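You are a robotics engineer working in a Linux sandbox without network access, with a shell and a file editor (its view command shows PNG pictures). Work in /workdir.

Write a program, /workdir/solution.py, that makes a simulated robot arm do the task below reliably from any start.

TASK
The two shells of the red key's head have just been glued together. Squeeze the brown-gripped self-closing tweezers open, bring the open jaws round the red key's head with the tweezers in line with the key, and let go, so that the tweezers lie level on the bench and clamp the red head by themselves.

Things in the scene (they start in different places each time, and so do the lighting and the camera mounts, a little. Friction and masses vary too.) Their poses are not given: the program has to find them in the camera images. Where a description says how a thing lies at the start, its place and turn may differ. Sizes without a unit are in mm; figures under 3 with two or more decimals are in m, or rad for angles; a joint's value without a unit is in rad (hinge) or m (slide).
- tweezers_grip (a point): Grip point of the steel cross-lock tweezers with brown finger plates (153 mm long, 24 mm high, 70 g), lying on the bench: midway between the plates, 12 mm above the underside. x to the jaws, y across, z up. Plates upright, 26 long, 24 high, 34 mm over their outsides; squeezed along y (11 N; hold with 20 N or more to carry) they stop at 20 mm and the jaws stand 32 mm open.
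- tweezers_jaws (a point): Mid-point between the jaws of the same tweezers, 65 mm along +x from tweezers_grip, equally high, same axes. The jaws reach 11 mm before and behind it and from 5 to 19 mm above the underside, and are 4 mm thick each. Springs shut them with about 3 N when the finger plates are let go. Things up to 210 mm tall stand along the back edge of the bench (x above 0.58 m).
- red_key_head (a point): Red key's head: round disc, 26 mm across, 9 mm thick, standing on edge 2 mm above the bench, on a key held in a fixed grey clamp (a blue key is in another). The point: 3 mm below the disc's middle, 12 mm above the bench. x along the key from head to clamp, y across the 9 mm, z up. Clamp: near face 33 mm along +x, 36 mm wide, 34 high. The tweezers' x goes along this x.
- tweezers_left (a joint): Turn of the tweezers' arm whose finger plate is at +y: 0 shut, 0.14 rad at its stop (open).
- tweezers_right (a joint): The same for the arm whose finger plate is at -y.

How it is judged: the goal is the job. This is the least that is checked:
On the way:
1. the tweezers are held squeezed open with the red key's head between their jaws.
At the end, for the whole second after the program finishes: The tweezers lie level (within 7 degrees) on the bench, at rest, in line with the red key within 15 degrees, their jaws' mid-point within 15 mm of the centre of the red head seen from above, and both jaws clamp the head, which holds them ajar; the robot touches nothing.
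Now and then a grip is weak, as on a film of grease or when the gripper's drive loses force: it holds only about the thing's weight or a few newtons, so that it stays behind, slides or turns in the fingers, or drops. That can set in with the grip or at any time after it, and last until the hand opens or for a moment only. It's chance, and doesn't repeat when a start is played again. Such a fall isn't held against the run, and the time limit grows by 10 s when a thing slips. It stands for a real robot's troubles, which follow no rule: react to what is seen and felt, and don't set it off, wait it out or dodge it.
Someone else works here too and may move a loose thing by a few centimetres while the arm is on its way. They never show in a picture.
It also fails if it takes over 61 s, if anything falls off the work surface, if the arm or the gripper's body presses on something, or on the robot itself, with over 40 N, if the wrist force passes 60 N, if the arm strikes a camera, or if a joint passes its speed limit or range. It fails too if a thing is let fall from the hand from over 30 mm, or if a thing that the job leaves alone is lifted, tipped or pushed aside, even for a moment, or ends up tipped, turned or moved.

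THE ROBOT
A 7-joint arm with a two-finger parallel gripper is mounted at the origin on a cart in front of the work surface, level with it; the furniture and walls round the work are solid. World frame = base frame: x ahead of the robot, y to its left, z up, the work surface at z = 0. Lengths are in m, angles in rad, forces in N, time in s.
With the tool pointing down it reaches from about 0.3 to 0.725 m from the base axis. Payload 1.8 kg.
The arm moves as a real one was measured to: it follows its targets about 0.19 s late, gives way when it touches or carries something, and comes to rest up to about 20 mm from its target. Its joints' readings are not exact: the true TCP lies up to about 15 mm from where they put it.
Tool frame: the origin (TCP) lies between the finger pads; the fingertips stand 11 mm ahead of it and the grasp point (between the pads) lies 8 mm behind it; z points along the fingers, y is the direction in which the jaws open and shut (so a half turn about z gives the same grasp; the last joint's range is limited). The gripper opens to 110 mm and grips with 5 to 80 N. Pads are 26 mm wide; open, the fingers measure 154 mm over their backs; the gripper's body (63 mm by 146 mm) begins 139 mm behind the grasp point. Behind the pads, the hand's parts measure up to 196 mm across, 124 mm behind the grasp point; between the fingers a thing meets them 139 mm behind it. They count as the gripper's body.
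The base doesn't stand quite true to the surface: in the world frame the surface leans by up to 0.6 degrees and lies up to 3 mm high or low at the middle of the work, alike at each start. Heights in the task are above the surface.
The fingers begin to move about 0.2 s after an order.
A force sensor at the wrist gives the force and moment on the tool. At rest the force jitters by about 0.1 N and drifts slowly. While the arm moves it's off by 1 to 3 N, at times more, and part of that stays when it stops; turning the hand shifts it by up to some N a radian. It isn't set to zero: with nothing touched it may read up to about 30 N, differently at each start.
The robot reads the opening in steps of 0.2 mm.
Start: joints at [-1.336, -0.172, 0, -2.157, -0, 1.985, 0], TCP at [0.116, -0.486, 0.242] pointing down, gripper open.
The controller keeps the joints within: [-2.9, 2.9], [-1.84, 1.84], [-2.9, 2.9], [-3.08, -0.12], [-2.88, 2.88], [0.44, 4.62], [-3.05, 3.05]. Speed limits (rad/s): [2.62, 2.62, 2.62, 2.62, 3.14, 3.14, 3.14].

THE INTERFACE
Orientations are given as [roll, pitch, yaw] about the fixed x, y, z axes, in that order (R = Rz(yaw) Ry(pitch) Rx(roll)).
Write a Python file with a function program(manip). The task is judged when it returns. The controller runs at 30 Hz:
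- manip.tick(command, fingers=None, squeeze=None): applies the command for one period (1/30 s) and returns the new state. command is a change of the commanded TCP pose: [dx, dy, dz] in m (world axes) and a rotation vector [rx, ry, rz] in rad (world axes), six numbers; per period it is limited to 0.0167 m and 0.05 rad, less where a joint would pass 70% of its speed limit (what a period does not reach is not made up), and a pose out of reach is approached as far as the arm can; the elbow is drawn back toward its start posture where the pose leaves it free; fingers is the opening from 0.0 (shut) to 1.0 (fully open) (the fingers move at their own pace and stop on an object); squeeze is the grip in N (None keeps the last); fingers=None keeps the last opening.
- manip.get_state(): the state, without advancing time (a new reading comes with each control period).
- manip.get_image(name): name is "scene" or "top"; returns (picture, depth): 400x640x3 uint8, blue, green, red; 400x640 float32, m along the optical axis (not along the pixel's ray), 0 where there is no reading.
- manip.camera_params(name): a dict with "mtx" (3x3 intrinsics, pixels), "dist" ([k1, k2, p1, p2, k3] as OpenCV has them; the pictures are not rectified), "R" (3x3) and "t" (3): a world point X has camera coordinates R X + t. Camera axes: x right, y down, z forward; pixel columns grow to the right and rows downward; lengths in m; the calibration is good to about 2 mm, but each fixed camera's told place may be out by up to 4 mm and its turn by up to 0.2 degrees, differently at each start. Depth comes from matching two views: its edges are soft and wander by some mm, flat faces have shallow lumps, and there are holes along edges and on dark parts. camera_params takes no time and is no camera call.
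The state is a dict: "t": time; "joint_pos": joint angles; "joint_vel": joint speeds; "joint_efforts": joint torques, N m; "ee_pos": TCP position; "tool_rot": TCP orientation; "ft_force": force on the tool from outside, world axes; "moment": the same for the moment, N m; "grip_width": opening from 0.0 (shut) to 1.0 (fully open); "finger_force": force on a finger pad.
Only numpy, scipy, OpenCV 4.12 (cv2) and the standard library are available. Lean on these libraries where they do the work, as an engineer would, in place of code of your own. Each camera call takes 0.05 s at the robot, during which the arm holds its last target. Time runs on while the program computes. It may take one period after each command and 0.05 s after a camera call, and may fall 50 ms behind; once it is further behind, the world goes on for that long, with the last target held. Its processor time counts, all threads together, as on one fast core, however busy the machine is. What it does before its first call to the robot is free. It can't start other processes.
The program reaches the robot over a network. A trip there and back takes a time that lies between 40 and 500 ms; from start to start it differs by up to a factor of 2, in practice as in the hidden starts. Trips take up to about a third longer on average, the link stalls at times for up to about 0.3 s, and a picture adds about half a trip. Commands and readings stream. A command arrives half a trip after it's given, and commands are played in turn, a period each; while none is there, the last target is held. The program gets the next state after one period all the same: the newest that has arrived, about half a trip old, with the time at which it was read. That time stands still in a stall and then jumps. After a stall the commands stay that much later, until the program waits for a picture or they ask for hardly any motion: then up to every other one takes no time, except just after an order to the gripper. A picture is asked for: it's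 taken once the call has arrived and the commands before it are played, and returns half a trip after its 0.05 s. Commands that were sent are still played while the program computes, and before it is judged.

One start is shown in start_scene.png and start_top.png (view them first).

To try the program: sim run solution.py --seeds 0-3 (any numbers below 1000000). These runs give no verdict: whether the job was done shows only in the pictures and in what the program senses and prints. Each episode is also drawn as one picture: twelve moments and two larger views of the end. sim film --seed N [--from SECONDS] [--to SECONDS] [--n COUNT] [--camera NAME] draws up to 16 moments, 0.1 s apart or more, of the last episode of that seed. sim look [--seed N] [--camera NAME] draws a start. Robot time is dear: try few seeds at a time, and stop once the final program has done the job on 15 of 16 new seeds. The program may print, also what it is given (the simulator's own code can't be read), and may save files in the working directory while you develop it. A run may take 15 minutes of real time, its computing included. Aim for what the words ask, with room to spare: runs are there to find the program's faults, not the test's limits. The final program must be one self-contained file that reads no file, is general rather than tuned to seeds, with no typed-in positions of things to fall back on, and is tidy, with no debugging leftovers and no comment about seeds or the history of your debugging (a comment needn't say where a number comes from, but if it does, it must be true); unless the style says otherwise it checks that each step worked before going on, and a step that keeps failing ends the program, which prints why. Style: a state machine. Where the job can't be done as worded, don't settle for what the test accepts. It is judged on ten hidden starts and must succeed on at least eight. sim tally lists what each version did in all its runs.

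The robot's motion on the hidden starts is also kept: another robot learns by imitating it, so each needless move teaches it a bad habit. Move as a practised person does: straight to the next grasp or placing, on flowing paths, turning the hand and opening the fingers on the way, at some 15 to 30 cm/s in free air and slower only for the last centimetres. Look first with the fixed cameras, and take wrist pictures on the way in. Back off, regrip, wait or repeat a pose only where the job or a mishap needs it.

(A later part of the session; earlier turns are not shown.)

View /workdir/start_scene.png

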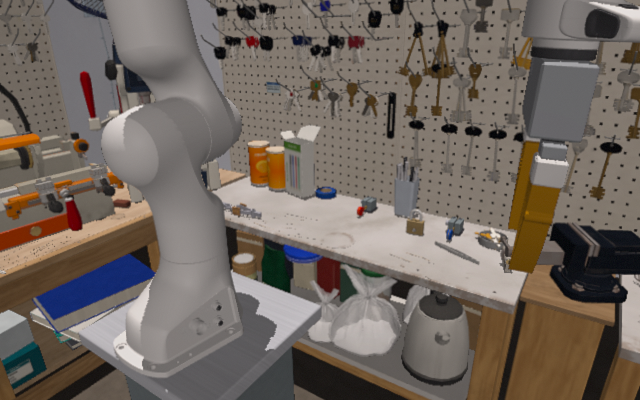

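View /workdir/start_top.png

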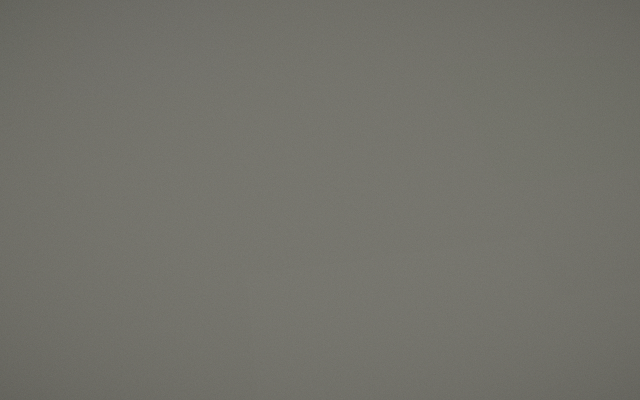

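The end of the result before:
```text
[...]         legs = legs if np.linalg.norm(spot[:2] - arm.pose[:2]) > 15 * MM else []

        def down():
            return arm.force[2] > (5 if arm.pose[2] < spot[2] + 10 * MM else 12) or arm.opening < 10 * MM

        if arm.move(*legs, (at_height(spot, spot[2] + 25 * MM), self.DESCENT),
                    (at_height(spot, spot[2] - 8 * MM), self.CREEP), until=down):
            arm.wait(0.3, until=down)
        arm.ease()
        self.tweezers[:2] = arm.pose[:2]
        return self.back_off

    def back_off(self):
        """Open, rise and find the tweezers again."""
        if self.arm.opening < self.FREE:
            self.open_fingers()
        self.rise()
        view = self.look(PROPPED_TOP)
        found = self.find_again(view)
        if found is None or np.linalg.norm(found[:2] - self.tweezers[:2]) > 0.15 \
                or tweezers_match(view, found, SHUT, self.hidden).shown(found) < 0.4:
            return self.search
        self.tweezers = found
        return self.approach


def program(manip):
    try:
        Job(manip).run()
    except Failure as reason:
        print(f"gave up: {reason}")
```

```bash
cd /workdir; cat dev/full.py | head -620
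```

```bash
cd /workdir; tail -n +621 dev/full.py; cat dev/mk.py dev/ed.py
```

```text
"""Clamp the red key's head with the self-closing tweezers.

The "top" camera's view is blocked, so all seeing is done with "scene": simple models of the
key, the tweezers and the hand are drawn into the picture and moved until they match it.
Seeing the hand in the same picture as the things takes out the errors of joints and camera.
"""
from collections import Counter, deque

import cv2
import numpy as np
from scipy.ndimage import uniform_filter1d
from scipy.spatial.transform import Rotation

cv2.setNumThreads(1)

MM = 1e-3
UP = np.array([0.0, 0.0, 1.0])
FLIP = np.diag([1.0, -1.0, -1.0])      # tool axes of a hand that points down
FULL_OPENING = 110 * MM
FINGERTIP = 11 * MM                    # ahead of the TCP
JAW_REACH = 65 * MM                    # from the tweezers' grip point to their jaws
WORK_X, WORK_Y = (0.30, 0.60), 0.46    # the part of the bench that is searched
LYING_TOP, PROPPED_TOP = 31 * MM, 55 * MM     # heights that the tweezers stay under
PERIOD = 1 / 30


def wrap(angle):
    return (angle + np.pi) % (2 * np.pi) - np.pi


def turn(rotvec):
    return cv2.Rodrigues(np.asarray(rotvec, float))[0]


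def heading(yaw):
    return np.array([np.cos(yaw), np.sin(yaw), 0.0])


def yaw_of(rot):
    return np.arctan2(rot[1, 0], rot[0, 0])


# ------------------------------------------------------------------ models (sizes in mm)

BLOCK_FACES = np.array([[3, 2, 1, 0], [4, 5, 6, 7], [0, 1, 5, 4], [1, 2, 6, 5], [2, 3, 7, 6], [3, 0, 4, 7]])


class Shape:
    """Outward-facing quadrilaterals; the tinted ones carry the colour the thing is known by."""

    def __init__(self, quads, tinted):
        self.quads, self.tinted = quads, tinted

    def at(self, rot, pos):
        return Shape(self.quads @ rot.T + pos, self.tinted)


def join(*parts):
    return Shape(np.concatenate([p.quads for p in parts]), np.concatenate([p.tinted for p in parts]))


def block(corners, tinted=False):
    """A convex solid between two quadrilaterals."""
    corners = np.array(corners, float) * MM
    quads = corners[BLOCK_FACES]
    normals = np.cross(quads[:, 2] - quads[:, 0], quads[:, 3] - quads[:, 1])
    inward = (normals * (quads.mean(1) - corners.mean(0))).sum(1) < 0
    quads[inward] = quads[inward, ::-1]
    return Shape(quads, np.full(6, tinted))


def bar(a, b, thick, low, high, tinted=False):
    """An upright strip from a to b, both (x, y)."""
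    a, b = np.array(a, float), np.array(b, float)
    side = np.array([a[1] - b[1], b[0] - a[0]]) * thick / 2 / np.linalg.norm(b - a)
    return block([(*c, z) for z in (low, high) for c in (a - side, b - side, b + side, a + side)], tinted)


def hand_shape(opening):
    """The gripper in the tool frame."""
    def ring(half, y0, y1, z):
        return [(-half, y0, z), (half, y0, z), (half, y1, z), (-half, y1, z)]

    parts = [block(ring(24.8, -73, 73, -147) + ring(24.8, -73, 73, -218))]
    pad = opening / MM / 2
    for s in (1, -1):
        rings = [ring(12.3, s * pad, s * (pad + thick), z) for thick, z in ((1.5, 11), (19.3, -22.5), (33, -59.5), (40, -107))]
        parts += [block(a + b, True) for a, b in zip(rings, rings[1:])]
        parts.append(block([c for z in (-107, -147) for c in ring(14.5, s * (pad + 13), s * (pad + 43), z)]))
    return join(*parts)


def tweezers_shape(angle):
    """The tweezers, their arms turned open by angle; the origin is under the grip point."""
    parts = [bar((-75, 0), (-54, 0), 7, 5, 19), bar((-55, 0), (-45, 0), 10, 0, 23)]
    pivot = np.array([-50 * MM, 0, 0])
    for s, crossing in ((1, (14, 18)), (-1, (6, 10))):
        line = [(-46, 3 * s), (-29, 9.5 * s), (-12, 11 * s), (12, 14 * s), (22, 11 * s)]
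        arm = join(*[bar(a, b, 2.5, 6, 18) for a, b in zip(line, line[1:])],
                   bar((-13, 13.7 * s), (13, 17.3 * s), 3, 0, 24, True),
                   bar((22, 11 * s), (45, -7 * s), 2.5, *crossing),
                   bar((45, -7 * s), (55, -3 * s), 2.5, 6, 18),
                   bar((54, -2.5 * s), (76, -2 * s), 4, 5, 19))
        rot = turn(-s * angle * UP)
        parts.append(arm.at(rot, pivot - rot @ pivot))
    return join(*parts)


def key_shape():
    """The red key in its clamp; the origin is under the middle of the head."""
    chord = bar((-12.8, 0), (12.8, 0), 9, -3.4, 3.4, True)
    disc = [chord.at(turn([0, a, 0]), 15 * MM * UP) for a in np.arange(6) * np.pi / 6]
    return join(*disc, bar((10, 0), (18, 0), 8, 10.5, 19.5, True), bar((18, 0), (33, 0), 2, 11, 19),
                bar((33, 0), (63, 0), 31, 0, 33), bar((48, 15), (48, 22), 7, 22, 29))


SHUT, AJAR, OPEN = (tweezers_shape(a) for a in (0.0, 0.04, 0.14))
KEY = key_shape()


# ------------------------------------------------------------------ seeing

def blur(image, sigma):
    return cv2.GaussianBlur(image, (0, 0), sigma)


def grow(mask, pixels):
    return cv2.dilate(mask.astype(np.uint8), np.ones((2 * pixels + 1,) * 2, np.uint8)) > 0


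class Camera:
    """The scene camera with its distortion taken out."""
    SIZE = (640, 400)
    FINE = 3        # models are drawn this much finer than the picture

    def __init__(self, params):
        self.mtx, self.rot, self.shift = params["mtx"], params["R"], params["t"]
        self.pos = -self.rot.T @ self.shift
        self.maps = cv2.initUndistortRectifyMap(self.mtx, params["dist"], None, self.mtx, self.SIZE, cv2.CV_32FC1)
        u, v = np.meshgrid(*map(np.arange, self.SIZE))
        self.to_ray = np.linalg.inv(self.mtx).T
        self.rays = (np.dstack([u, v, np.ones_like(u)]) @ (self.to_ray @ self.rot)).astype(np.float32)

    def rectify(self, image):
        return cv2.remap(image.astype(np.float32), *self.maps, cv2.INTER_LINEAR)

    def project(self, points):
        """Pixel places and depths of world points."""
        c = (points @ self.rot.T + self.shift) @ self.mtx.T
        return c[..., :2] / c[..., 2:], c[..., 2]

    def window(self, shape, margin):
        """The part of the picture round a shape, as a pair of slices."""
        pixels = self.project(shape.quads)[0].reshape(-1, 2)
        low = np.clip(pixels.min(0) - margin, 0, np.subtract(self.SIZE, 4)).astype(int)
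        high = np.clip(pixels.max(0) + margin, low + 4, self.SIZE).astype(int)
        return np.s_[low[1]:high[1], low[0]:high[0]]

    def draw(self, shape, window, behind):
        """Per pixel: the share the shape covers, the share it tints, and the depth with it there."""
        k, (height, width) = self.FINE, behind.shape
        corner = np.array([window[1].start, window[0].start])
        pixels, depths = self.project(shape.quads)
        fine = (pixels - corner + 0.5) * k - 0.5
        a, b = fine[:, 2] - fine[:, 0], fine[:, 3] - fine[:, 1]
        area = a[:, 0] * b[:, 1] - a[:, 1] * b[:, 0]
        front = np.flatnonzero(area < -1e-3)
        front = front[np.argsort(-depths[front].mean(1))]
        fine, a, b, area, near = fine[front], a[front], b[front], area[front], 1 / depths[front]
        index = np.zeros((height * k, width * k), np.uint8)
        for i, polygon in enumerate(np.rint(fine * 16).astype(np.int32), 1):
            cv2.fillConvexPoly(index, polygon, i, cv2.LINE_8, 4)

        def paint(values):
            table = np.zeros(256, np.float32)
            table[1:len(values) + 1] = values
            return cv2.LUT(index, table)

        def shrink(image):
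            return cv2.resize(image, (width, height), interpolation=cv2.INTER_AREA)

        # Over a flat face, 1 / depth is linear in the pixel coordinates.
        da, db = near[:, 2] - near[:, 0], near[:, 3] - near[:, 1]
        du, dv = (da * b[:, 1] - db * a[:, 1]) / area, (db * a[:, 0] - da * b[:, 0]) / area
        nearness = paint(near[:, 0] - du * fine[:, 0, 0] - dv * fine[:, 0, 1])
        nearness += paint(du) * np.arange(width * k, dtype=np.float32)
        nearness += paint(dv) * np.arange(height * k, dtype=np.float32)[:, None]
        nearness = cv2.min(cv2.max(nearness, paint(near.min(1))), paint(near.max(1)))
        cover = shrink(paint(np.ones(len(front))))
        depth = cover * cover / (shrink(nearness) + 1e-9) + (1 - cover) * behind
        return cover, shrink(paint(shape.tinted[front])), np.minimum(depth, behind)


class Bench:
    """The work surface as the camera sees it: its plane, its colour and its front edge."""

    def __init__(self, camera, colour, depth):
        points = camera.pos + camera.rays[::2, ::2] * depth[::2, ::2, None]
        near = in_work_area(points) & (abs(points[..., 2]) < 20 * MM)
        points, colours = points[near], colour[::2, ::2][near]
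        terms = np.c_[points[:, :2], np.ones(len(points))]
        self.plane = np.array([0, 0, np.median(points[:, 2])])
        for limit in (10 * MM, 5 * MM, 4 * MM, 4 * MM):
            flat = abs(points[:, 2] - terms @ self.plane) < limit
            self.plane = np.linalg.lstsq(terms[flat], points[flat, 2], rcond=None)[0]
        self.edge = np.percentile(points[flat & (abs(points[:, 1]) < 0.25), 0], 0.5)
        self.lean = turn([self.plane[1], -self.plane[0], 0])
        self.white = np.percentile(colours[flat], 60, axis=0).astype(np.float32)
        self.sink = (camera.rays @ np.r_[self.plane[:2], -1]).astype(np.float32)   # height lost per unit of depth
        self.depth = np.float32(self.height(camera.pos)) / np.maximum(self.sink, 0.05)

    def height(self, points):
        return points[..., 2] - points[..., :2] @ self.plane[:2] - self.plane[2]

    def point(self, xy, height=0.0):
        return np.array([xy[0], xy[1], self.plane @ [xy[0], xy[1], 1] + height])

    def frame(self, pose):
        """Rotation and origin of a thing that lies at (x, y, yaw). A fourth number is for tweezers
        with one end propped up: their slope up to the jaws, while the other end rests on the bench."""
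        slope = pose[3] if len(pose) > 3 else 0.0
        lift = max(55 * MM * slope, -13 * MM * slope, -76 * MM * slope - 5 * MM)
        return self.lean @ turn(pose[2] * UP) @ turn([0, -slope, 0]), self.point(pose, lift)


def in_work_area(points):
    return (points[..., 0] > WORK_X[0]) & (points[..., 0] < WORK_X[1]) & (abs(points[..., 1]) < WORK_Y)


class View:
    """One picture: colours relative to the bench's, depths (NaN in holes) and heights.
    Whatever is higher than top is taken not to be the tweezers."""

    def __init__(self, camera, picture, depth, bench, top):
        colour, valid = camera.rectify(picture), camera.rectify(depth > 0)
        self.depth = np.where(valid > 0.5, camera.rectify(depth) / np.maximum(valid, 0.5), np.float32(np.nan))
        self.camera, self.bench = camera, bench or Bench(camera, colour, self.depth)
        self.blue, self.green, self.red = (c / w for c, w in zip(cv2.split(colour), self.bench.white))
        self.height = (self.bench.depth - self.depth) * self.bench.sink
        # The robot and tall things hide the bench; they spoil depths further out than colours.
        far_above = self.height > 0.12
        self.top, self.covered = top, grow(far_above, 1) | grow(self.height > top, 2) & ~grow(far_above, 7)

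    def points(self, where):
        return self.camera.pos + self.camera.rays[where] * self.depth[where][..., None]

    def outline(self, shape, pose, margin):
        """The mask of a thing that lies on the bench, grown by margin pixels."""
        shape = shape.at(*self.bench.frame(pose))
        window, mask = self.camera.window(shape, margin + 1), np.zeros(self.depth.shape, bool)
        mask[window] = grow(self.camera.draw(shape, window, self.bench.depth[window])[0] > 0.3, margin)
        return mask

    def places(self, mask, least):
        """The mask's patches on low things in the work area, largest first, as (pixels, middle)."""
        mask = mask & ~(self.height < 3 * MM) & ~self.covered
        rows, cols = np.nonzero(mask)
        depth = self.bench.depth[mask] - 16 * MM / np.maximum(self.bench.sink[mask], 0.05)
        points = self.camera.pos + self.camera.rays[mask] * depth[:, None]
        labels = cv2.connectedComponents(mask.astype(np.uint8))[1][mask]
        patches = [labels == i for i in np.unique(labels[in_work_area(points)])]
        patches = sorted((p for p in patches if p.sum() >= least), key=np.sum, reverse=True)
        return [((rows[p], cols[p]), points[p].mean(0)) for p in patches]


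def soften(residual):
    """Rescale residuals so that their squares grow only logarithmically."""
    return np.sign(residual) * np.sqrt(np.log1p(residual * residual))


def descend(residuals, start, steps, rounds):
    """Damped Gauss-Newton; steps are coarse, since a drawing changes in jumps.
    Returns the parameters, the cost and the curvature."""
    x, steps = np.array(start, float), np.asarray(steps, float)
    r = residuals(x)
    for i in range(rounds):
        probes = np.diag(steps) * (-1) ** i
        jac = np.array([residuals(x + p) - r for p in probes], float)
        curvature = jac @ jac.T
        move = -probes @ np.linalg.solve(curvature + 1e-3 * np.eye(len(x)), jac @ r)
        best = None
        for gain in (1, 2, 4):
            trial = residuals(x + gain * move)
            if trial @ trial >= (r @ r if best is None else best[1] @ best[1]):
                break
            best = x + gain * move, trial
        if best is not None:
            x, r = best
        elif i:
            break
    return x, float(r @ r), curvature / np.outer(steps, steps)


class Relief:
    """Heights of the things that stand on the bench, from above."""
    CELL, CORNER, SIZE = 5 * MM, np.array([0.25, -0.7]), (110, 280)

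    def __init__(self, view, ignored=False):
        depth = np.nan_to_num(view.depth)
        crisp = cv2.morphologyEx(depth, cv2.MORPH_GRADIENT, np.ones((3, 3), np.uint8)) < 45 * MM
        raised = crisp & np.logical_not(ignored) & (depth > 0) & (view.height > 9 * MM) & (view.height < 0.25)
        self.heights = np.zeros(self.SIZE, np.float32)
        np.maximum.at(self.heights, self.cells(view.points(raised)), view.height[raised])
        self.heights[[0, -1]] = self.heights[:, [0, -1]] = 0
        low = (view.height > -8 * MM) & (view.height < PROPPED_TOP + 10 * MM)
        self.feet = np.zeros_like(low)      # the pixels that show their lowest parts
        self.feet[low] = grow(self.heights > 31 * MM, 2)[self.cells(view.points(low))]

    def cells(self, points):
        cells = np.clip((points[..., :2] - self.CORNER) / self.CELL, 0, np.subtract(self.SIZE, 1)).astype(int)
        return cells[..., 0], cells[..., 1]

    def under(self, points, cells=3):
        """The height of whatever stands under each point or within some cells of it."""
        return cv2.dilate(self.heights, np.ones((2 * cells + 1,) * 2, np.uint8))[self.cells(points)]


class BenchMatch:
    """Compares a picture with a thing lying on the bench: by height, by its tint, and by
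    being darker than the bench (which shadows are too, so stray darkness counts little)."""

    def __init__(self, view, shape, window, tint, hidden, top):
        self.view, self.shape, self.window = view, shape, window
< truncated 56 characters >], view.bench.sink[window]
        height = view.height[window]
        self.seen = ~hidden
        self.on_bench = self.seen & ~grow(height < -8 * MM, 1)
        self.felt = self.on_bench & np.isfinite(height) & ~grow(height > top, 2)
        self.height = np.nan_to_num(height)
        flat = self.felt & (abs(self.height) < 5 * MM)
        light = view.blue[window]
        lit = np.percentile(light[flat], 80) if flat.any() else 1.0
        self.dark = np.clip((0.97 - light / lit) / 0.4, 0, 1)
        self.tint = np.clip(tint, 0, 1)

    def expect(self, pose):
        placed = self.shape.at(*self.view.bench.frame(pose))
        cover, tint, depth = self.view.camera.draw(placed, self.window, self.behind)
        return blur(cover, 0.6), blur(tint, 0.6), blur((self.behind - depth) * self.sink, 1.2)

    def residuals(self, pose):
        cover, tint, height = self.expect(pose)
        excess = cover - self.dark
        return soften(np.concatenate([
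            (height - self.height)[self.felt] / (6 * MM),
            (tint - self.tint)[self.seen] / 0.35,
            np.where(excess > 0, excess / 0.45, excess / 0.9)[self.on_bench]]))

    def cost(self, pose):
        return float(np.square(self.residuals(pose)).sum())

    def refine(self, pose, rounds=5):
        return descend(self.residuals, pose, (2 * MM, 2 * MM, 0.04, 0.03)[:len(pose)], rounds)[:2]

    def propped(self, pose):
        """The tweezers' pose with its slope added, if they clearly do not lie level; else as it is."""
        away = self.view.bench.point(pose) - self.view.camera.pos
        # What is higher is nearer along the same line of sight.
        starts = [np.r_[pose[:2] + away[:2] * 55 * MM * abs(slope) / away[2], pose[2], slope] for slope in (-0.3, -0.15, 0.15, 0.3)]
        sloped, cost = min((self.refine(start, 4) for start in starts), key=lambda fit: fit[1])
        DBG('propped',sloped,self.cost(pose)-cost,self.likeness(pose),self.likeness(sloped))
        return sloped if abs(sloped[3]) > 0.09 and cost < self.cost(pose) - 45 else pose

    def shown(self, pose):
        """The share of the thing that nothing hides."""
        cover = self.expect(pose)[0]
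        return cover[self.seen].sum() / (cover.sum() + 1e-9)

    def likeness(self, pose):
        """0 to 1: how well heights and tint agree in and round the thing; less if little of it shows."""
        cover, tint, height = self.expect(pose)
        near = grow(cover > 0.2, 3)

        def agreement(a, b, slack):
            return max((2 * a @ b + slack) / (a @ a + b @ b + slack), 0)

        shown = min(self.shown(pose) / 0.2, 1)
        felt, seen = near & self.felt, near & self.seen
        return shown * agreement(height[felt], self.height[felt], 1e-9) * agreement(tint[seen], self.tint[seen], 0.5)


def surroundings(view, centre, reach):
    """The window that holds everything low within reach of a point on the bench."""
    ring = join(*[bar((-reach / MM, 0), (reach / MM, 0), 1, 0, 34).at(turn(a * UP), view.bench.point(centre))
                  for a in np.arange(4) * np.pi / 4])
    return view.camera.window(ring, 3)


def find_key(view):
    """Pose (x, y, yaw) of the red head, or None."""
    redness = view.red - np.maximum(view.green, view.blue)
    red = (redness > 0.45 * view.red) & (redness > 0.15) & (view.green < view.blue + 0.3 * redness)
    for patch, head in view.places(red, 4):
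        window = surroundings(view, head, 85 * MM)
        match = BenchMatch(view, KEY, window, redness[window] / np.percentile(redness[patch], 40),
                           grow(view.height[window] > 45 * MM, 1), 45 * MM)
        start = min(([head[0], head[1], yaw] for yaw in np.arange(-np.pi, np.pi, 0.25)), key=match.cost)
        pose = match.refine(start, 8)[0]
        if match.likeness(pose) > 0.6:
            return pose
    return None


def tweezers_match(view, centre, shape, hidden, reach=100 * MM):
    window = surroundings(view, centre, reach)
    hidden = hidden[window] | view.covered[window] | (abs(view.points(window)[..., 1]) > WORK_Y)
    brown = view.red[window] - view.blue[window]
    plates = brown[~hidden & (brown > 0.08)]
    return BenchMatch(view, shape, window, brown / (np.percentile(plates, 60) if len(plates) else 0.3), hidden, view.top)


def find_tweezers(view, hidden, near=None):
    """The tweezers' pose (x, y, yaw), or None. near is the pose they were last known to have."""
    brown = view.red - view.blue
    mask = (brown > 0.08) & (brown > 0.15 * view.red) & (abs(view.green - view.blue - 0.42 * brown) < 0.22 * brown)
    places = []
    for _, place in view.places(mask & ~hidden, 2):
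        if all(np.linalg.norm(place - p) > 60 * MM for p in places):
            places.append(place)
    if near is not None:
        places.sort(key=lambda p: np.linalg.norm(p[:2] - near[:2]))
    found = []
    for place in places[:6]:
        match = tweezers_match(view, place, SHUT, hidden)
        # The patch is one of the plates, so the grip point lies to its side.
        starts = [np.r_[(place + 16 * MM * heading(yaw + np.pi / 2))[:2], yaw] for yaw in np.arange(32) * np.pi / 16]
        starts.sort(key=match.cost)
        pose = min((match.refine(start, 3) for start in starts[:3]), key=lambda fit: fit[1])[0]
        if pose[0] < WORK_X[1] - 30 * MM and abs(pose[1]) < WORK_Y - 20 * MM:
            found.append((match.likeness(pose), pose, match))
            if found[-1][0] > 0.65:
                break
    DBG('cands',[(round(float(f[0]),2),f[1]) for f in found])
    likeness, pose, match = max(found, key=lambda f: f[0], default=(0, None, None))
    if likeness < 0.5:
        return None
    # Jaws and tail look much alike; in doubt, they point the way they did before.
    fits = [match.refine(pose + [0, 0, half]) for half in (0, np.pi)]
    return min(fits, key=lambda fit: fit[1] - (0 if near is None else 15 * np.cos(fit[0][2] - near[2])))[0]


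def find_shifted(view, hidden, old):
    """The tweezers a few centimetres from their old pose and pointing as before, or None.
    One end is enough for this, so it serves when the robot's shoulder hides the plates."""
    match = tweezers_match(view, old, SHUT, hidden, 130 * MM)
    starts = old[:2] + np.mgrid[-40:41:8, -40:41:8].reshape(2, -1).T * MM

    def residuals(xy):
        return match.residuals(np.r_[xy, old[2]])

    start = min(starts, key=lambda xy: np.square(residuals(xy)).sum())
    pose = np.r_[descend(residuals, start, (2 * MM, 2 * MM), 5)[0], old[2]]
    DBG('shifted',pose,match.likeness(pose),match.shown(pose))
    return pose if match.likeness(pose) > 0.5 else None


class HandMatch:
    """Compares a picture with the hand: by the fingers' orange and by the depth of its faces."""

    def __init__(self, view, shape, rot, pos):
        self.camera, self.shape, self.rot, self.pos = view.camera, shape, rot, pos
        self.window = window = view.camera.window(shape.at(rot, pos), 10)
        self.depth = view.depth[window]
        self.behind = np.full(self.depth.shape, 3, np.float32)
        cover, fingers, depth = self.draw(np.zeros(6))
        inside = cover > 0.99
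        self.free = ~grow(self.depth < depth[inside].min() - 60 * MM, 3)
        beyond = self.depth > depth[inside].max() + 40 * MM
        orange = view.red[window] - view.blue[window]
        own = grow(fingers > 0.5, 3) & self.free & ~beyond & (orange > 0.15)
        self.shown = own.sum() / fingers.sum()
        level = np.median(orange[own]) if own.any() else 1.0
        self.orange = np.clip(orange / (0.9 * level), 0, 1)
        # Orange things further back would blur the fingers' outline.
        far_orange = beyond & (self.orange > 0.5) & ~grow(np.isfinite(self.depth) & ~beyond, 1)
        self.seen = self.free & ~grow(far_orange, 3)

    def draw(self, error):
        return self.camera.draw(self.shape.at(turn(error[3:]) @ self.rot, self.pos + error[:3]), self.window, self.behind)

    def focus(self, error, sigma):
        """Choose the pixels to compare, for an error that is right to within about sigma pixels."""
        cover, fingers, depth = self.draw(error)
        self.sigma = sigma
        self.outline = self.seen & grow(fingers > 0.5, int(2 * sigma) + 1)
        self.target = blur(self.orange * self.seen, sigma)[self.outline]
        steps = cv2.morphologyEx(depth, cv2.MORPH_GRADIENT, np.ones((3, 3), np.uint8)) > 15 * MM
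        self.faces = self.free & (cover > 0.99) & ~grow(steps, 2) & (abs(depth - self.depth) < 30 * MM)
        self.ribbed = fingers[self.faces] > 0.5

    def residuals(self, error):
        _, fingers, depth = self.draw(error)
        outline = blur(np.minimum(blur(fingers, 0.6) / 0.9, 1) * self.seen, self.sigma)[self.outline] - self.target
        beyond = (self.depth - depth)[self.faces]
        # Neighbouring pixels err alike, so each counts for little; less still where it may see through the ribs.
        weight = np.where(self.ribbed & (beyond > 0), 0.04, 0.12)
        return np.concatenate([0.35 * soften(outline / 0.25), weight * soften(beyond / (5 * MM))])

    def fit(self, mean, spread):
        """The hand's error (shift, turn) from a prior mean and covariance, and its new covariance."""
        weight = np.linalg.cholesky(np.linalg.inv(spread)).T
        error = mean
        for sigma, step, rounds in ((3, 3, 3), (0.6, 1, 4)):
            self.focus(error, sigma)
            error, _, curvature = descend(lambda e: np.r_[self.residuals(e), weight @ (e - mean)], error,
                                          step * np.repeat([MM, 0.01], 3), rounds)
        return error, np.linalg.inv(curvature)


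class Hold:
    """How the tweezers sit in the hand: the grip point's place along tool x and z, their pitch
    between the pads, and whether the jaws point along +x (sense 1) or -x (sense -1)."""

    def __init__(self, along, ahead, pitch, sense):
        self.values, self.sense = np.array([along, ahead, pitch]), sense
        self.rot = turn([0, pitch, 0]) @ FLIP @ np.diag([sense, sense, 1.0])
        self.pos = np.array([along, 0, ahead]) - 12 * MM * self.rot[:, 2]
        self.shape = OPEN.at(self.rot, self.pos)

    def hand_for(self, rot, pos):
        """The hand's frame that brings the tweezers to the given one."""
        hand = rot @ self.rot.T
        return hand, pos - hand @ self.pos


def find_hold(view, empty_depth, fingers, rot, pos, believed):
    """The hold as the picture shows it, given the depth picture of the scene without the hand."""
    reach = join(*[OPEN.at(turn([0, pitch, 0]), 0) for pitch in (-0.8, 0, 0.8)])
    window = view.camera.window(reach.at(rot, pos), 6)
    depth, light = view.depth[window], view.blue[window]
    distance = view.camera.project(pos)[1]
    # Depth beyond the hand only tells that nothing is there; holes lie along edges and tell nothing.
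    limit = np.float32(distance + 0.25)
    behind = np.fmin(np.where(empty_depth[window] > distance - 0.05, empty_depth[window], limit), limit)
    valid = np.isfinite(depth) & ~grow(depth < distance - 0.15, 3)
    depth = np.minimum(depth, limit)[valid]
    bright = np.clip((light - 0.75) / 0.2, 0, 1)

    def residuals(values, sense):
        shape = join(fingers, Hold(*values, sense).shape).at(rot, pos)
        cover, _, drawn = view.camera.draw(shape, window, behind)
        doubt = soften((values - believed.values) / (4 * MM, 2 * MM, 0.02))
        return np.concatenate([0.5 * soften((blur(drawn, 1.1)[valid] - depth) / (25 * MM)),
                               0.5 * soften((blur(cover, 0.6) * bright).ravel() / 0.6), 2 * doubt])

    fits = []
    for sense in (believed.sense, -believed.sense):
        starts = [believed.values + [along, 0, pitch] for along in np.array([0, -10, 10, -20, 20]) * MM
                  for pitch in (0, -0.2, 0.2, -0.45, 0.45, -0.8, 0.8)]
        start = min(starts, key=lambda values: np.square(residuals(values, sense)).sum())
        values, cost, _ = descend(lambda v: residuals(v, sense), start, (2 * MM, 1.5 * MM, 0.04), 4)
        fits.append((cost + 10 * (sense != believed.sense), Hold(*values, sense)))
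        DBG('hold',sense,values,cost)
    return min(fits, key=lambda fit: fit[0])[1]


# ------------------------------------------------------------------ moving
# A hand pose is six numbers: the TCP, the tilt about world x and y, and the yaw (not wrapped).

def frame_of(pose):
    return turn([pose[3], pose[4], 0]) @ turn(pose[5] * UP) @ FLIP, pose[:3]


def pose_of(rot, pos, yaw_near):
    tilt = np.cross(UP, -rot[:, 2])
    tilt /= np.sinc(np.arcsin(min(np.linalg.norm(tilt), 1)) / np.pi)
    return np.r_[pos, tilt[:2], yaw_near + wrap(yaw_of(turn(-tilt) @ rot) - yaw_near)]


def at_height(pose, z):
    return np.r_[pose[:2], z, pose[3:]]


class Calibration:
    """Kalman filter for the gap between the hand's reading and where the camera sees the hand.
    Its state: offsets of the 7 joints, the camera's shift and turn, and a further turn of the hand."""
    LINKS = ((0, 0.333, 0), (0, 0, -1), (0, 0.316, 1), (0.0825, 0, 1), (-0.0825, 0.384, -1), (0, 0, 1), (0.088, 0, 1))

    def __init__(self):
        self.eye = np.zeros(3)
        self.mean = np.zeros(16)
        self.spread = np.diag(np.repeat([0.012, 3 * MM, 0.002, 0.0], [7, 3, 3, 3]) ** 2)

    def jacobian(self, state):
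        rot, origin, axes, origins = np.eye(3), np.zeros(3), [], []
        for (a, d, twist), angle in zip(self.LINKS, state["joint_pos"]):
            origin = origin + a * rot[:, 0]
            rot = rot @ turn([twist * np.pi / 2, 0, 0]) @ turn(angle * UP)
            origin = origin + d * rot[:, 2]
            axes.append(rot[:, 2])
            origins.append(origin)
        one, none, tcp = np.eye(3), np.zeros((3, 3)), state["ee_pos"]
        return np.block([[np.cross(axes, tcp - origins).T, one, np.cross(one, tcp - self.eye).T, none],
                         [np.transpose(axes), none, one, one]])

    def error(self, state):
        return self.jacobian(state) @ self.mean

    def update(self, view, shape, state):
        self.eye = view.camera.pos
        self.spread += np.diag(np.repeat([0, 1.5 * MM, 0, 0.006], [7, 3, 3, 3]) ** 2)
        jac = self.jacobian(state)
        mean, spread = jac @ self.mean, jac @ self.spread @ jac.T
        rot = Rotation.from_euler("xyz", state["tool_rot"]).as_matrix()
        match = HandMatch(view, shape, rot, state["ee_pos"])
        if match.shown > 0.15:
            seen, seen_spread = match.fit(mean, spread)
            DBG('hand',match.shown,mean*1e3,seen*1e3)
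            gain = self.spread @ jac.T @ np.linalg.inv(spread)
            self.mean += gain @ (seen - mean)
            self.spread -= gain @ (spread - seen_spread) @ gain.T


class Arm:
    """Follows paths given in the camera's world. The arm is late and sticks short of its target,
    so the shortfall is learnt whenever it moves slowly, and added to the command."""
    TURN_SPEED = 1.25

    def __init__(self, manip):
        self.manip, self.calibration = manip, Calibration()
```

```text
        self.state = manip.get_state()
        self.pose = np.r_[np.zeros(5), self.state["tool_rot"][2]]
        self.forces = deque(maxlen=3)
        self.read(self.state)
        self.sent = deque([self.reading] * 45, maxlen=45)
        self.lag = 12.0                    # periods from a command to its reading
        self.shortfall = np.zeros(6)
        self.tare()

    def read(self, state):
        self.state = state
        self.reading = pose_of(Rotation.from_euler("xyz", state["tool_rot"]).as_matrix(), state["ee_pos"], self.pose[5])
        self.error = self.calibration.error(state)
        self.pose = self.reading + self.error
        self.opening = state["grip_width"] * FULL_OPENING
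        self.forces.append(state["ft_force"])

    def tare(self):
        self.rest_force = np.median(self.forces, axis=0)

    @property
    def force(self):
        return np.median(self.forces, axis=0) - self.rest_force

    @property
    def target(self):
        return self.sent[-1] + self.error - self.shortfall

    def step(self, target, opening=None, squeeze=None, learn=True):
        command = target - self.error + self.shortfall
        last = self.sent[-1]
        command = last + (command - last) / max(1, np.linalg.norm((command - last)[:3]) / 0.016,
                                                np.linalg.norm((command - last)[3:]) / 0.049)
        twist = Rotation.from_matrix(frame_of(command)[0] @ frame_of(last)[0].T).as_rotvec()
        self.sent.append(command)
        before, time = self.reading, self.state["t"]
        self.read(self.manip.tick(np.r_[command[:3] - last[:3], twist],
                                  fingers=None if opening is None else opening / FULL_OPENING, squeeze=squeeze))
        LOG(self,target)
        if learn and self.state["t"] > time:
            self.learn((self.reading - before) / (self.state["t"] - time))

    def learn(self, velocity):
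        sent = np.array(self.sent)[::-1]
        lag = int(round(self.lag))
        if np.linalg.norm(velocity[:3]) > 0.15:
            self.lag += 0.1 * (min(np.linalg.norm(sent[:, :3] - self.reading[:3], axis=1).argmin(), 36) - self.lag)
        speed = np.maximum(abs(velocity), abs(sent[max(lag - 3, 0)] - sent[lag + 3]) / (6 * PERIOD))
        if np.linalg.norm(speed[:2]) > 0.05 or speed[5] > 0.25:
            self.shortfall *= 0.9
            return
        limit = np.repeat([20 * MM, 0.06], 3)
        news = np.clip(sent[lag] - self.reading - self.shortfall, -limit / 2, limit / 2)
        news[2] *= speed[2] < 0.035
        self.shortfall = np.clip(self.shortfall + 0.1 * news, -limit, limit)

    def plan(self, *legs):
        """Targets, one a period, through the legs (pose, speed) with the corners rounded."""
        poses, times = [self.target], [0.0]
        for pose, speed in legs:
            change = pose - poses[-1]
            times.append(times[-1] + max(np.linalg.norm(change[:3]) / speed,
                                         np.linalg.norm(change[3:]) / self.TURN_SPEED, 1e-3))
            poses.append(pose)
        clock = np.arange(-5 * PERIOD, times[-1] + 7 * PERIOD, PERIOD)
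        path = np.column_stack([np.interp(clock, times, column) for column in np.transpose(poses)])
        for width in (7, 5):
            path = uniform_filter1d(path, width, axis=0, mode="nearest")
        return path

    def move(self, *legs, until=lambda: False, settle=0.0, **gripper):
        """Follow the legs and hold the end for settle seconds. Returns False if until() ended it."""
        path = self.plan(*legs)
        for target in [*path, *[path[-1]] * int(settle / PERIOD)]:
            self.step(target, **gripper)
            gripper = {}
            if until():
                return False
        return True

    def wait(self, seconds, until=lambda: False, learn=True, **gripper):
        """Hold the target for seconds plus the arm's lag. Returns True if until() ended it."""
        target = self.target
        for _ in range(int(seconds / PERIOD + self.lag)):
            if until():
                return True
            self.step(target, learn=learn, **gripper)
            gripper = {}
        return until()

    def ease(self):
        """Stop pressing down: bring the commanded height back to the hand's."""
        self.shortfall[2] = 0
        target = self.target
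        for z in np.linspace(target[2], max(self.pose[2] - 1 * MM, target[2]), 4):
            self.step(at_height(target, z), learn=False)


# ------------------------------------------------------------------ the job

class Failure(Exception):
    """The job cannot be finished."""


class Job:
    """A state machine: each state is a method that returns the next, or None when the job is done.

    survey > approach > grasp > squeeze > carry > aim > lower > release > check is the way when all goes well;
    set_down, back_off and search lead back to approach after a mishap."""
    TRAVEL, CARRY, DESCENT, CREEP = 0.28, 0.24, 0.08, 0.025     # m/s
    FREE = 46 * MM                         # from this opening on, the fingers are off the plates
    SQUEEZE = 35.0
    TIP_GAP = 4 * MM                       # fingertips above the bench at the grasp
    BACK = 0.572                           # the hand stays in front of the tall things
    WRIST_RANGE = 2.95
    LAST_TRY = 58.0                        # no new grasp is begun after this time
    TRIES = 4

    def __init__(self, manip):
        self.manip, self.arm = manip, Arm(manip)
        self.camera = Camera(manip.camera_params("scene"))
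        self.bench = self.relief = self.empty_depth = self.hidden = None
        self.key = self.tweezers = self.hold = None
        self.mishaps = Counter()

    def run(self):
        state = self.survey
        while state:
            DBG('state',state.__name__,self.arm.state['t'],self.arm.pose,self.arm.opening*1e3,self.arm.lag)
            state = state()
            if state == self.approach and self.arm.state["t"] > self.LAST_TRY:
                raise Failure("no time is left for another try")

    def mishap(self, what, remedy):
        print(f"{self.arm.state['t']:.1f} s: {what}")
        self.mishaps[what] += 1
        if self.mishaps[what] >= self.TRIES:
            raise Failure(f"{what}, {self.TRIES} times")
        return remedy

    # -- senses

    def look(self, top=LYING_TOP):
        """Take a picture and find the hand in it."""
        picture, depth = self.manip.get_image("scene")
        state = self.manip.get_state()
        PIC(picture,depth,state,self)
        view = View(self.camera, picture, depth, self.bench, top)
        shape = hand_shape(state["grip_width"] * FULL_OPENING)
        self.arm.calibration.update(view, join(shape, self.hold.shape) if self.hold else shape, state)
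        self.arm.read(state)
        self.arm.tare()
        return view

    def find_again(self, view):
        """The tweezers after they have been moved or dropped, level or not."""
        pose = find_tweezers(view, self.hidden, self.tweezers)
        if pose is not None:
            return tweezers_match(view, pose, SHUT, self.hidden).propped(pose)
        if self.tweezers is not None and not self.in_plain_view(self.tweezers, 0.1):
            return find_shifted(view, self.hidden, self.tweezers)
        return None

    def bumped(self):
        force = self.arm.force
        return np.linalg.norm(force[:2]) > 15 or not -15 < force[2] < 28

    def gripping(self):
        """Whether the fingers hold the plates at their stop."""
        return 16 * MM < self.arm.opening < 23 * MM and self.arm.state["finger_force"] > 12

    def in_plain_view(self, point, margin):
        """Whether the line of sight to a point passes the robot's shoulder by margin."""
        eye, ray = self.camera.pos[:2], point[:2] - self.camera.pos[:2]
        return (eye[1] * ray[0] - eye[0] * ray[1]) / np.linalg.norm(ray) < -margin

    def tip_height(self):
        return self.bench.height(self.arm.pose[:3]) - FINGERTIP

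    # -- plans

    def wrist_yaw(self, pose):
        """The yaw nearest to the pose's that the last joint can reach there."""
        bearing = np.arctan2(pose[1], pose[0])
        return np.clip(pose[5], bearing - self.WRIST_RANGE, bearing + self.WRIST_RANGE)

    def jaw_goal(self):
        """The tweezers' pose with the jaws on the head; deeper if the plates would overhang the bench."""
        along = heading(self.key[2])[:2]
        grip = self.key[:2] - JAW_REACH * along
        return np.r_[grip + np.clip(self.bench.edge - grip[0], 0, 7 * MM) * along, self.key[2]]

    def hand_pose(self, tweezers, hold, yaw_near):
        """The hand's pose that lays the held tweezers at (x, y, yaw), with the least turning."""
        pose = pose_of(*hold.hand_for(*self.bench.frame(tweezers)), yaw_near)
        options = [pose + [0, 0, 0, 0, 0, full] for full in (0, -2 * np.pi, 2 * np.pi)]
        pose = min(options, key=lambda p: abs(p[5] - yaw_near) + 60 * abs(p[5] - self.wrist_yaw(p)))
        pose[5] = self.wrist_yaw(pose)
        return pose

    def grasp_pose(self):
        """The hand's pose on the plates and its opening: the way round that needs the least turning
        in all, leaning away from the tall things if its body would reach them."""
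        yaw, options = self.arm.pose[5], []
        for sense in (1, -1):
            hold = Hold(0, FINGERTIP + self.TIP_GAP - 12 * MM, 0, sense)
            for near in (yaw, yaw - np.pi, yaw + np.pi):
                pick = self.hand_pose(self.tweezers, hold, near)
                place = self.hand_pose(self.jaw_goal(), hold, pick[5])
                askew = abs(np.sin(pick[5] - self.tweezers[2])) + 2 * abs(np.sin(place[5] - self.key[2]))
                early = 0.5 if np.linalg.norm(pick[:2] - self.arm.pose[:2]) > 0.3 else 1.5
                options.append((early * abs(pick[5] - yaw) + abs(place[5] - pick[5]) + 20 * askew, pick))
        pose = min(options, key=lambda option: option[0])[1]
        across = np.sin(pose[5])
        excess = pose[0] + 73 * MM * abs(across) + 31 * MM * abs(np.cos(pose[5])) - self.BACK
        lean = np.clip(excess / (0.15 * max(abs(across), 0.3)), 0, 0.25)
        pose[3:5] -= lean * np.sign(across) * heading(pose[5])[:2]
        opening = self.widest_opening(68 * MM if lean < 0.19 else 56 * MM)
        pose[2] += lean * (opening / 2 + 15 * MM)
        return pose, opening

    def widest_opening(self, most):
        """The opening, up to most, at which the fingers find room on both sides of the plates."""
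        axes = turn(self.tweezers[2] * UP)[:2, :2].T
        for opening in np.arange(most, 51 * MM, -6 * MM):
            feet = [(x * MM, side * (opening / 2 + y * MM)) for x in (-13, 0, 13) for y in (2, 12, 22) for side in (1, -1)]
            if not self.relief.under(feet @ axes + self.tweezers[:2], 1).any():
                return opening
        return 50 * MM

    def safe_height(self, poses, reach):
        """The TCP height at which all within reach of the hand's x axis passes over the things
        along the way, with room for thin tops that the depth picture misses."""
        way = np.concatenate([np.linspace(a, b, 30) for a, b in zip(poses, poses[1:])])
        axes = np.c_[np.cos(way[:, 5]), np.sin(way[:, 5])]
        points = np.concatenate([way[:, :2] + r * axes for r in np.linspace(-reach, reach, 7)]
                                + [way[:, :2] + r * axes[:, ::-1] * [-1, 1] for r in (-35 * MM, 35 * MM)])
        tallest = self.relief.under(points[points[:, 0] < self.BACK - 25 * MM]).max(initial=20 * MM)
        return self.bench.point(poses[-1], min(tallest, 70 * MM) + 28 * MM + FINGERTIP + self.TIP_GAP)[2]

    def route(self, goal):
        """Poses from the hand to goal, bowed outward to keep clear of the robot's base."""
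        start = self.arm.target
        middle = (start[:2] + goal[:2]) / 2
        radius = np.linalg.norm(middle)
        bow = middle / radius * np.clip(0.41 - radius, 0, 0.15 * np.linalg.norm(goal[:2] - start[:2]))
        share = np.linspace(0, 1, 41)[1:, None]
        return start + share * (goal - start) + 4 * share * (1 - share) * np.r_[bow, np.zeros(4)]

    def free_spot(self):
        """The nearest pose where the tweezers, as they point now, lie clear of things and in view."""
        rot, pos = frame_of(self.arm.pose)
        yaw = yaw_of(rot @ self.hold.rot)
        spots = np.mgrid[self.bench.edge + 0.05:self.BACK - 0.08:0.01, -0.2:WORK_Y - 0.1:0.01].reshape(2, -1).T
        spots = spots[[self.in_plain_view(spot, 0.1) for spot in spots]]
        outline = np.mgrid[-0.08:0.081:0.02, -0.04:0.041:0.02].reshape(2, -1).T @ turn(yaw * UP)[:2, :2].T
        taken = (self.relief.under(spots[:, None] + outline) > 0).sum(1)
        return np.r_[spots[np.argmin(np.linalg.norm(spots - pos[:2], axis=1) + 0.1 * taken)], yaw]

    # -- small moves

    def open_fingers(self):
        """Open slowly while the jaws close, then on until the plates are free."""
        arm, target = self.arm, self.arm.target
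        for opening in [*np.linspace(arm.opening, 36 * MM, 10), self.widest_opening(62 * MM)]:
            arm.step(target, opening=opening, learn=False)
        if not arm.wait(0.9, until=lambda: arm.opening > self.FREE, learn=False):
            raise Failure("the fingers do not open")

    def rise(self):
        """Straight up from the plates, until the fingers hide nothing."""
        target = self.arm.target
        top = max(self.bench.point(target, 75 * MM + FINGERTIP)[2], target[2])
        self.hold = None
        self.arm.shortfall[:] = 0          # what was learnt going down would push sideways going up
        self.arm.move((at_height(target, min(target[2] + 25 * MM, top)), 0.1), (at_height(target, top), 0.18), settle=0.15)

    # -- states

    def survey(self):
        view = self.look()
        self.bench, self.relief, self.empty_depth = view.bench, Relief(view), view.depth
        self.key = find_key(view)
        if self.key is None:
            return self.mishap("the red key is not to be seen", self.survey)
        self.hidden = self.relief.feet | view.outline(KEY, self.key, 1)
        self.tweezers = find_tweezers(view, self.hidden)
        DBG('found',self.key,self.tweezers,self.bench.edge)
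        if self.tweezers is None:
            return self.mishap("the tweezers are not to be seen", self.search)
        self.relief = Relief(view, view.outline(SHUT, self.tweezers, 3))
        return self.approach

    def search(self):
        """Look for the tweezers from aside, where the arm hides least of the bench."""
        side = np.array([0.26, -0.38, 0.2, 0, 0, self.arm.pose[5]])
        side[5] = self.wrist_yaw(side)
        self.arm.move(*[(pose, self.TRAVEL) for pose in self.route(side)], settle=0.8)
        found = self.find_again(self.look(PROPPED_TOP))
        if found is None:
            return self.mishap("the tweezers are not to be seen", self.search)
        self.tweezers = found
        return self.approach

    def approach(self):
        """Go above the tweezers, or as near as leaves them in view, and see if they are still there."""
        pick, opening = self.grasp_pose()
        if np.linalg.norm(pick[:2] - self.arm.pose[:2]) < 0.2:
            return self.grasp
        route = self.route(at_height(pick, self.safe_height(self.route(pick)[-10:], 15 * MM)))
        if not self.in_plain_view(pick, 0.09):
            route = [route[0], *[pose for pose in route[1:] if self.in_plain_view(pose, 0.13)]]
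        if not self.arm.move(*[(pose, self.TRAVEL) for pose in route], until=self.bumped, settle=0.25, opening=opening):
            return self.mishap("the hand met something on its way", self.back_off)
        view = self.look(LYING_TOP if len(self.tweezers) == 3 else PROPPED_TOP)
        match = tweezers_match(view, self.tweezers, SHUT, self.hidden)
        seen = match.refine(self.tweezers)[0]
        DBG('relook',seen,seen-self.tweezers,match.likeness(seen))
        if np.linalg.norm(seen[:2] - self.tweezers[:2]) < 6 * MM and match.likeness(seen) > 0.45:
            self.tweezers = self.tweezers + (seen - self.tweezers) * match.shown(seen) / 2
            return self.grasp
        seen = self.find_again(view)
        DBG('refound',seen)
        shift = np.inf if seen is None else np.linalg.norm(seen[:2] - self.tweezers[:2])
        if 10 * MM < shift < 0.15:
            print(f"{self.arm.state['t']:.1f} s: the tweezers have been moved by {shift / MM:.0f} mm")
            self.tweezers = seen
        elif shift >= 0.15 and match.shown(self.tweezers) > 0.2:
            return self.mishap("the tweezers are gone from their place", self.search)
        return self.grasp

    def grasp(self):
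        arm, (pick, opening) = self.arm, self.grasp_pose()
        over = self.safe_height([arm.pose, pick], 15 * MM)
        far = np.linalg.norm(pick[:2] - arm.pose[:2]) > 30 * MM or abs(pick[5] - arm.pose[5]) > 0.3
        legs = [(at_height(pick, over), self.CARRY)] if far else []
        legs += [(at_height(pick, pick[2] + 32 * MM), self.DESCENT), (at_height(pick, pick[2] + 8 * MM), self.DESCENT),
                 (pick, self.CREEP)]

        def touched():
            return arm.force[2] > (5 if self.tip_height() < 12 * MM else 8) or self.bumped()

        def arrived():
            off = frame_of(pick)[0].T @ (arm.pose - pick)[:3]
            return (abs(off) < (3.5 * MM, 6 * MM, 2 * MM)).all()

        if arm.move(*legs, until=touched, opening=opening):
            arm.wait(0.6, until=lambda: arrived() or touched())
        if touched():
            arm.ease()
            if arm.pose[2] > pick[2] + 7 * MM:
                return self.mishap("the fingers came down on something", self.back_off)
        DBG('closing',(arm.pose-pick)*1e3,arm.force)
        return self.squeeze

    def squeeze(self):
        arm = self.arm
        if not arm.wait(0.9, until=self.gripping, learn=False, opening=0.0, squeeze=self.SQUEEZE):
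            if not 20 * MM < arm.opening < 38 * MM or arm.state["finger_force"] > 15:
                return self.mishap("the fingers missed the plates", self.back_off)
            self.open_fingers()
            return self.mishap("the grip was too weak to open the tweezers", self.squeeze)
        rot, pos = frame_of(arm.pose)
        lying, origin = self.bench.frame(self.tweezers)
        grip, jaws = rot.T @ (origin + 12 * MM * lying[:, 2] - pos), rot.T @ lying[:, 0]
        self.hold = Hold(grip[0], grip[2], -np.arctan(jaws[2] / jaws[0]), np.sign(jaws[0]))
        DBG('held',self.hold.values,self.hold.sense)
        return self.carry

    def carry(self):
        arm = self.arm
        start = arm.target
        place = self.hand_pose(self.jaw_goal(), self.hold, start[5])
        corners = [start, place]
        turning_room = self.BACK - 95 * MM
        if start[0] > turning_room and abs(place[5] - start[5]) > 0.2:
            corners.insert(1, np.r_[turning_room, start[1] + 0.1 * (place[1] - start[1]), start[2], 0, 0, start[5]])
        height = self.safe_height(corners, 77 * MM)
        legs = [(at_height(start, max(height - 8 * MM, start[2])), 0.14)]
        legs += [(at_height(pose, height), self.CARRY) for pose in corners[1:]]
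        if arm.move(*legs, until=lambda: self.bumped() or not self.gripping(), settle=0.25):
            return self.aim
        return self.mishap("the hand met something on its way", self.set_down) if self.gripping() else self.slipped

    def slipped(self):
        """The grip has changed: bring the arm to a halt and feel what is left of it."""
        rot, pos = frame_of(self.arm.pose)
        self.tweezers = np.r_[pos[:2], yaw_of(rot @ self.hold.rot)]
        self.arm.wait(0.0)
        if self.gripping():
            return self.mishap("the grip faltered", self.carry)
        if self.arm.opening < 10 * MM:
            return self.mishap("the tweezers slipped out of the fingers", self.back_off)
        return self.mishap("the grip went slack", self.set_down)

    def aim(self):
        """Above the key: see where the hand is and how the tweezers sit in it."""
        view = self.look()
        if not self.gripping():
            return self.slipped
        believed = self.hold
        self.hold = find_hold(view, self.empty_depth, hand_shape(self.arm.opening), *frame_of(self.arm.pose), believed)
        along, ahead, pitch = self.hold.values
        tip_gap = ahead + 12 * MM - FINGERTIP - 13 * MM * abs(pitch)
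        if abs(along) > 16 * MM or not -2.5 * MM < tip_gap < 18 * MM or abs(pitch) > 0.2:
            return self.mishap("the tweezers have shifted in the fingers", self.set_down)
        if self.hold.sense != believed.sense:
            return self.mishap("the tweezers are held tail first", self.carry)
        return self.lower

    def lower(self):
        """Bring the jaws down astride the head until the tweezers rest on the bench."""
        arm = self.arm
        place = self.hand_pose(self.jaw_goal(), self.hold, arm.pose[5])

        def stopped():
            above = arm.pose[2] - place[2]
            # Once the jaws are astride the head, a slack grip only lets them close on it early.
            return arm.force[2] > (4.5 if above < 10 * MM else 7) or self.bumped() or (above > 18 * MM and not self.gripping())

        if arm.move((at_height(place, place[2] + 36 * MM), self.DESCENT), (at_height(place, place[2] + 12 * MM), 0.05),
                    (at_height(place, place[2] - 12 * MM), 0.8 * self.CREEP), until=stopped):
            arm.wait(0.3, until=stopped)
        pressed = arm.force[2] > 3
        DBG('touch',(arm.pose-place)*1e3,arm.force)
        arm.ease()
        off = arm.pose - place
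        if self.gripping() and pressed and off[2] < 9 * MM and np.linalg.norm(off[:2]) < 7 * MM:
            return self.release
        if not self.gripping():
            return self.release if off[2] < 9 * MM else self.slipped
        what = "the jaws did not come down round the head"
        return self.mishap(what, self.set_down if self.mishaps[what] else self.carry)

    def release(self):
        self.tweezers = self.jaw_goal()
        self.open_fingers()
        self.rise()
        return self.check

    def check(self):
        view = self.look()
        match = tweezers_match(view, self.tweezers, AJAR, self.hidden)
        seen = match.refine(self.tweezers)[0]
        DBG('check',seen,match.likeness(seen))
        if match.likeness(seen) < 0.45:
            seen = self.find_again(view)
            if seen is None:
                raise Failure("the tweezers were let go at the key, but cannot be made out there")
        else:
            seen = match.propped(seen)
        off = turn(-self.key[2] * UP)[:2, :2] @ (seen[:2] + JAW_REACH * heading(seen[2])[:2] - self.key[:2])
        askew = wrap(seen[2] - self.key[2])
        level = len(seen) == 3
        if level and abs(off[0]) < 13 * MM and abs(off[1]) < 7 * MM and abs(askew) < np.radians(12):
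            print(f"{self.arm.state['t']:.1f} s: done; the jaws are {off[0] / MM:+.1f} mm along and {off[1] / MM:+.1f} mm "
                  f"across from the head's middle, {np.degrees(askew):+.1f} degrees from its line")
            return None
        self.tweezers = seen
        return self.mishap("the tweezers do not clamp the head squarely", self.approach)

    def set_down(self):
        """Lay badly held tweezers on a free spot, pressing them level, so as to take them anew."""
        arm = self.arm
        self.tweezers = self.free_spot()
        spot = self.hand_pose(self.tweezers, Hold(0, 0, 0, self.hold.sense), arm.pose[5])
        height = max(self.safe_height([arm.pose, spot], 77 * MM), arm.pose[2])
        legs = [(at_height(arm.target, height), 0.14), (at_height(spot, height), self.CARRY)]
        legs = legs if np.linalg.norm(spot[:2] - arm.pose[:2]) > 15 * MM else []

        def down():
            return arm.force[2] > (5 if arm.pose[2] < spot[2] + 10 * MM else 12) or arm.opening < 10 * MM

        if arm.move(*legs, (at_height(spot, spot[2] + 25 * MM), self.DESCENT),
                    (at_height(spot, spot[2] - 8 * MM), self.CREEP), until=down):
            arm.wait(0.3, until=down)
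        arm.ease()
        self.tweezers[:2] = arm.pose[:2]
        return self.back_off

    def back_off(self):
        """Open, rise and find the tweezers again."""
        if self.arm.opening < self.FREE:
            self.open_fingers()
        self.rise()
        view = self.look(PROPPED_TOP)
        found = self.find_again(view)
        DBG('back',found)
        if found is None or np.linalg.norm(found[:2] - self.tweezers[:2]) > 0.15 \
                or tweezers_match(view, found, SHUT, self.hidden).shown(found) < 0.4:
            return self.search
        self.tweezers = found
        return self.approach


def program(manip):
    try:
        Job(manip).run()
    except Failure as reason:
        print(f"gave up: {reason}")
"""full.py -> solution.py (no debug lines) and dbg.py (with logging)"""
import re,sys
s=open('/workdir/dev/full.py').read()
open('/workdir/solution.py','w').write(re.sub(r'(?m)^\s*?(DBG|LOG|PIC)\(.*\n','',s))
open('/workdir/dev/dbg.py','w').write(s+'''
import pickle
np.set_printoptions(precision=3,suppress=True,linewidth=200)
_L=[];_P=[]
def DBG(*a): print(*[round(float(x),3) if isinstance(x,(float,np.floating)) else x for x in a])
def LOG(arm,t): _L.append((np.array(t),arm.pose.copy(),arm.shortfall.copy(),arm.state,arm.force))
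def PIC(im,d,s,job): _P.append((im,d,s,job.hold and (job.hold.values,job.hold.sense),job.arm.calibration.mean.copy(),job.tweezers,job.key))
_prog=program
def program(manip):
    p=manip.camera_params('scene')
    try: _prog(manip)
    finally:
        n='%d'%abs(p['t'][0]*1e6);print('ID',n);pickle.dump((_L,_P,p),open('/workdir/dev/runs/%s.pkl'%n,'wb'))
'''+(open(sys.argv[1]).read() if len(sys.argv)>1 else ''))
s=open('/workdir/dev/full.py').read()
def rep(a,b):
    global s
    assert s.count(a)==1,(s.count(a),a)
    s=s.replace(a,b)
def between(a,b,new):
    global s
    i=s.index(a);j=s.index(b,i);s=s[:i]+new+s[j:]
def save(): open('/workdir/dev/full.py','w').write(s)
```

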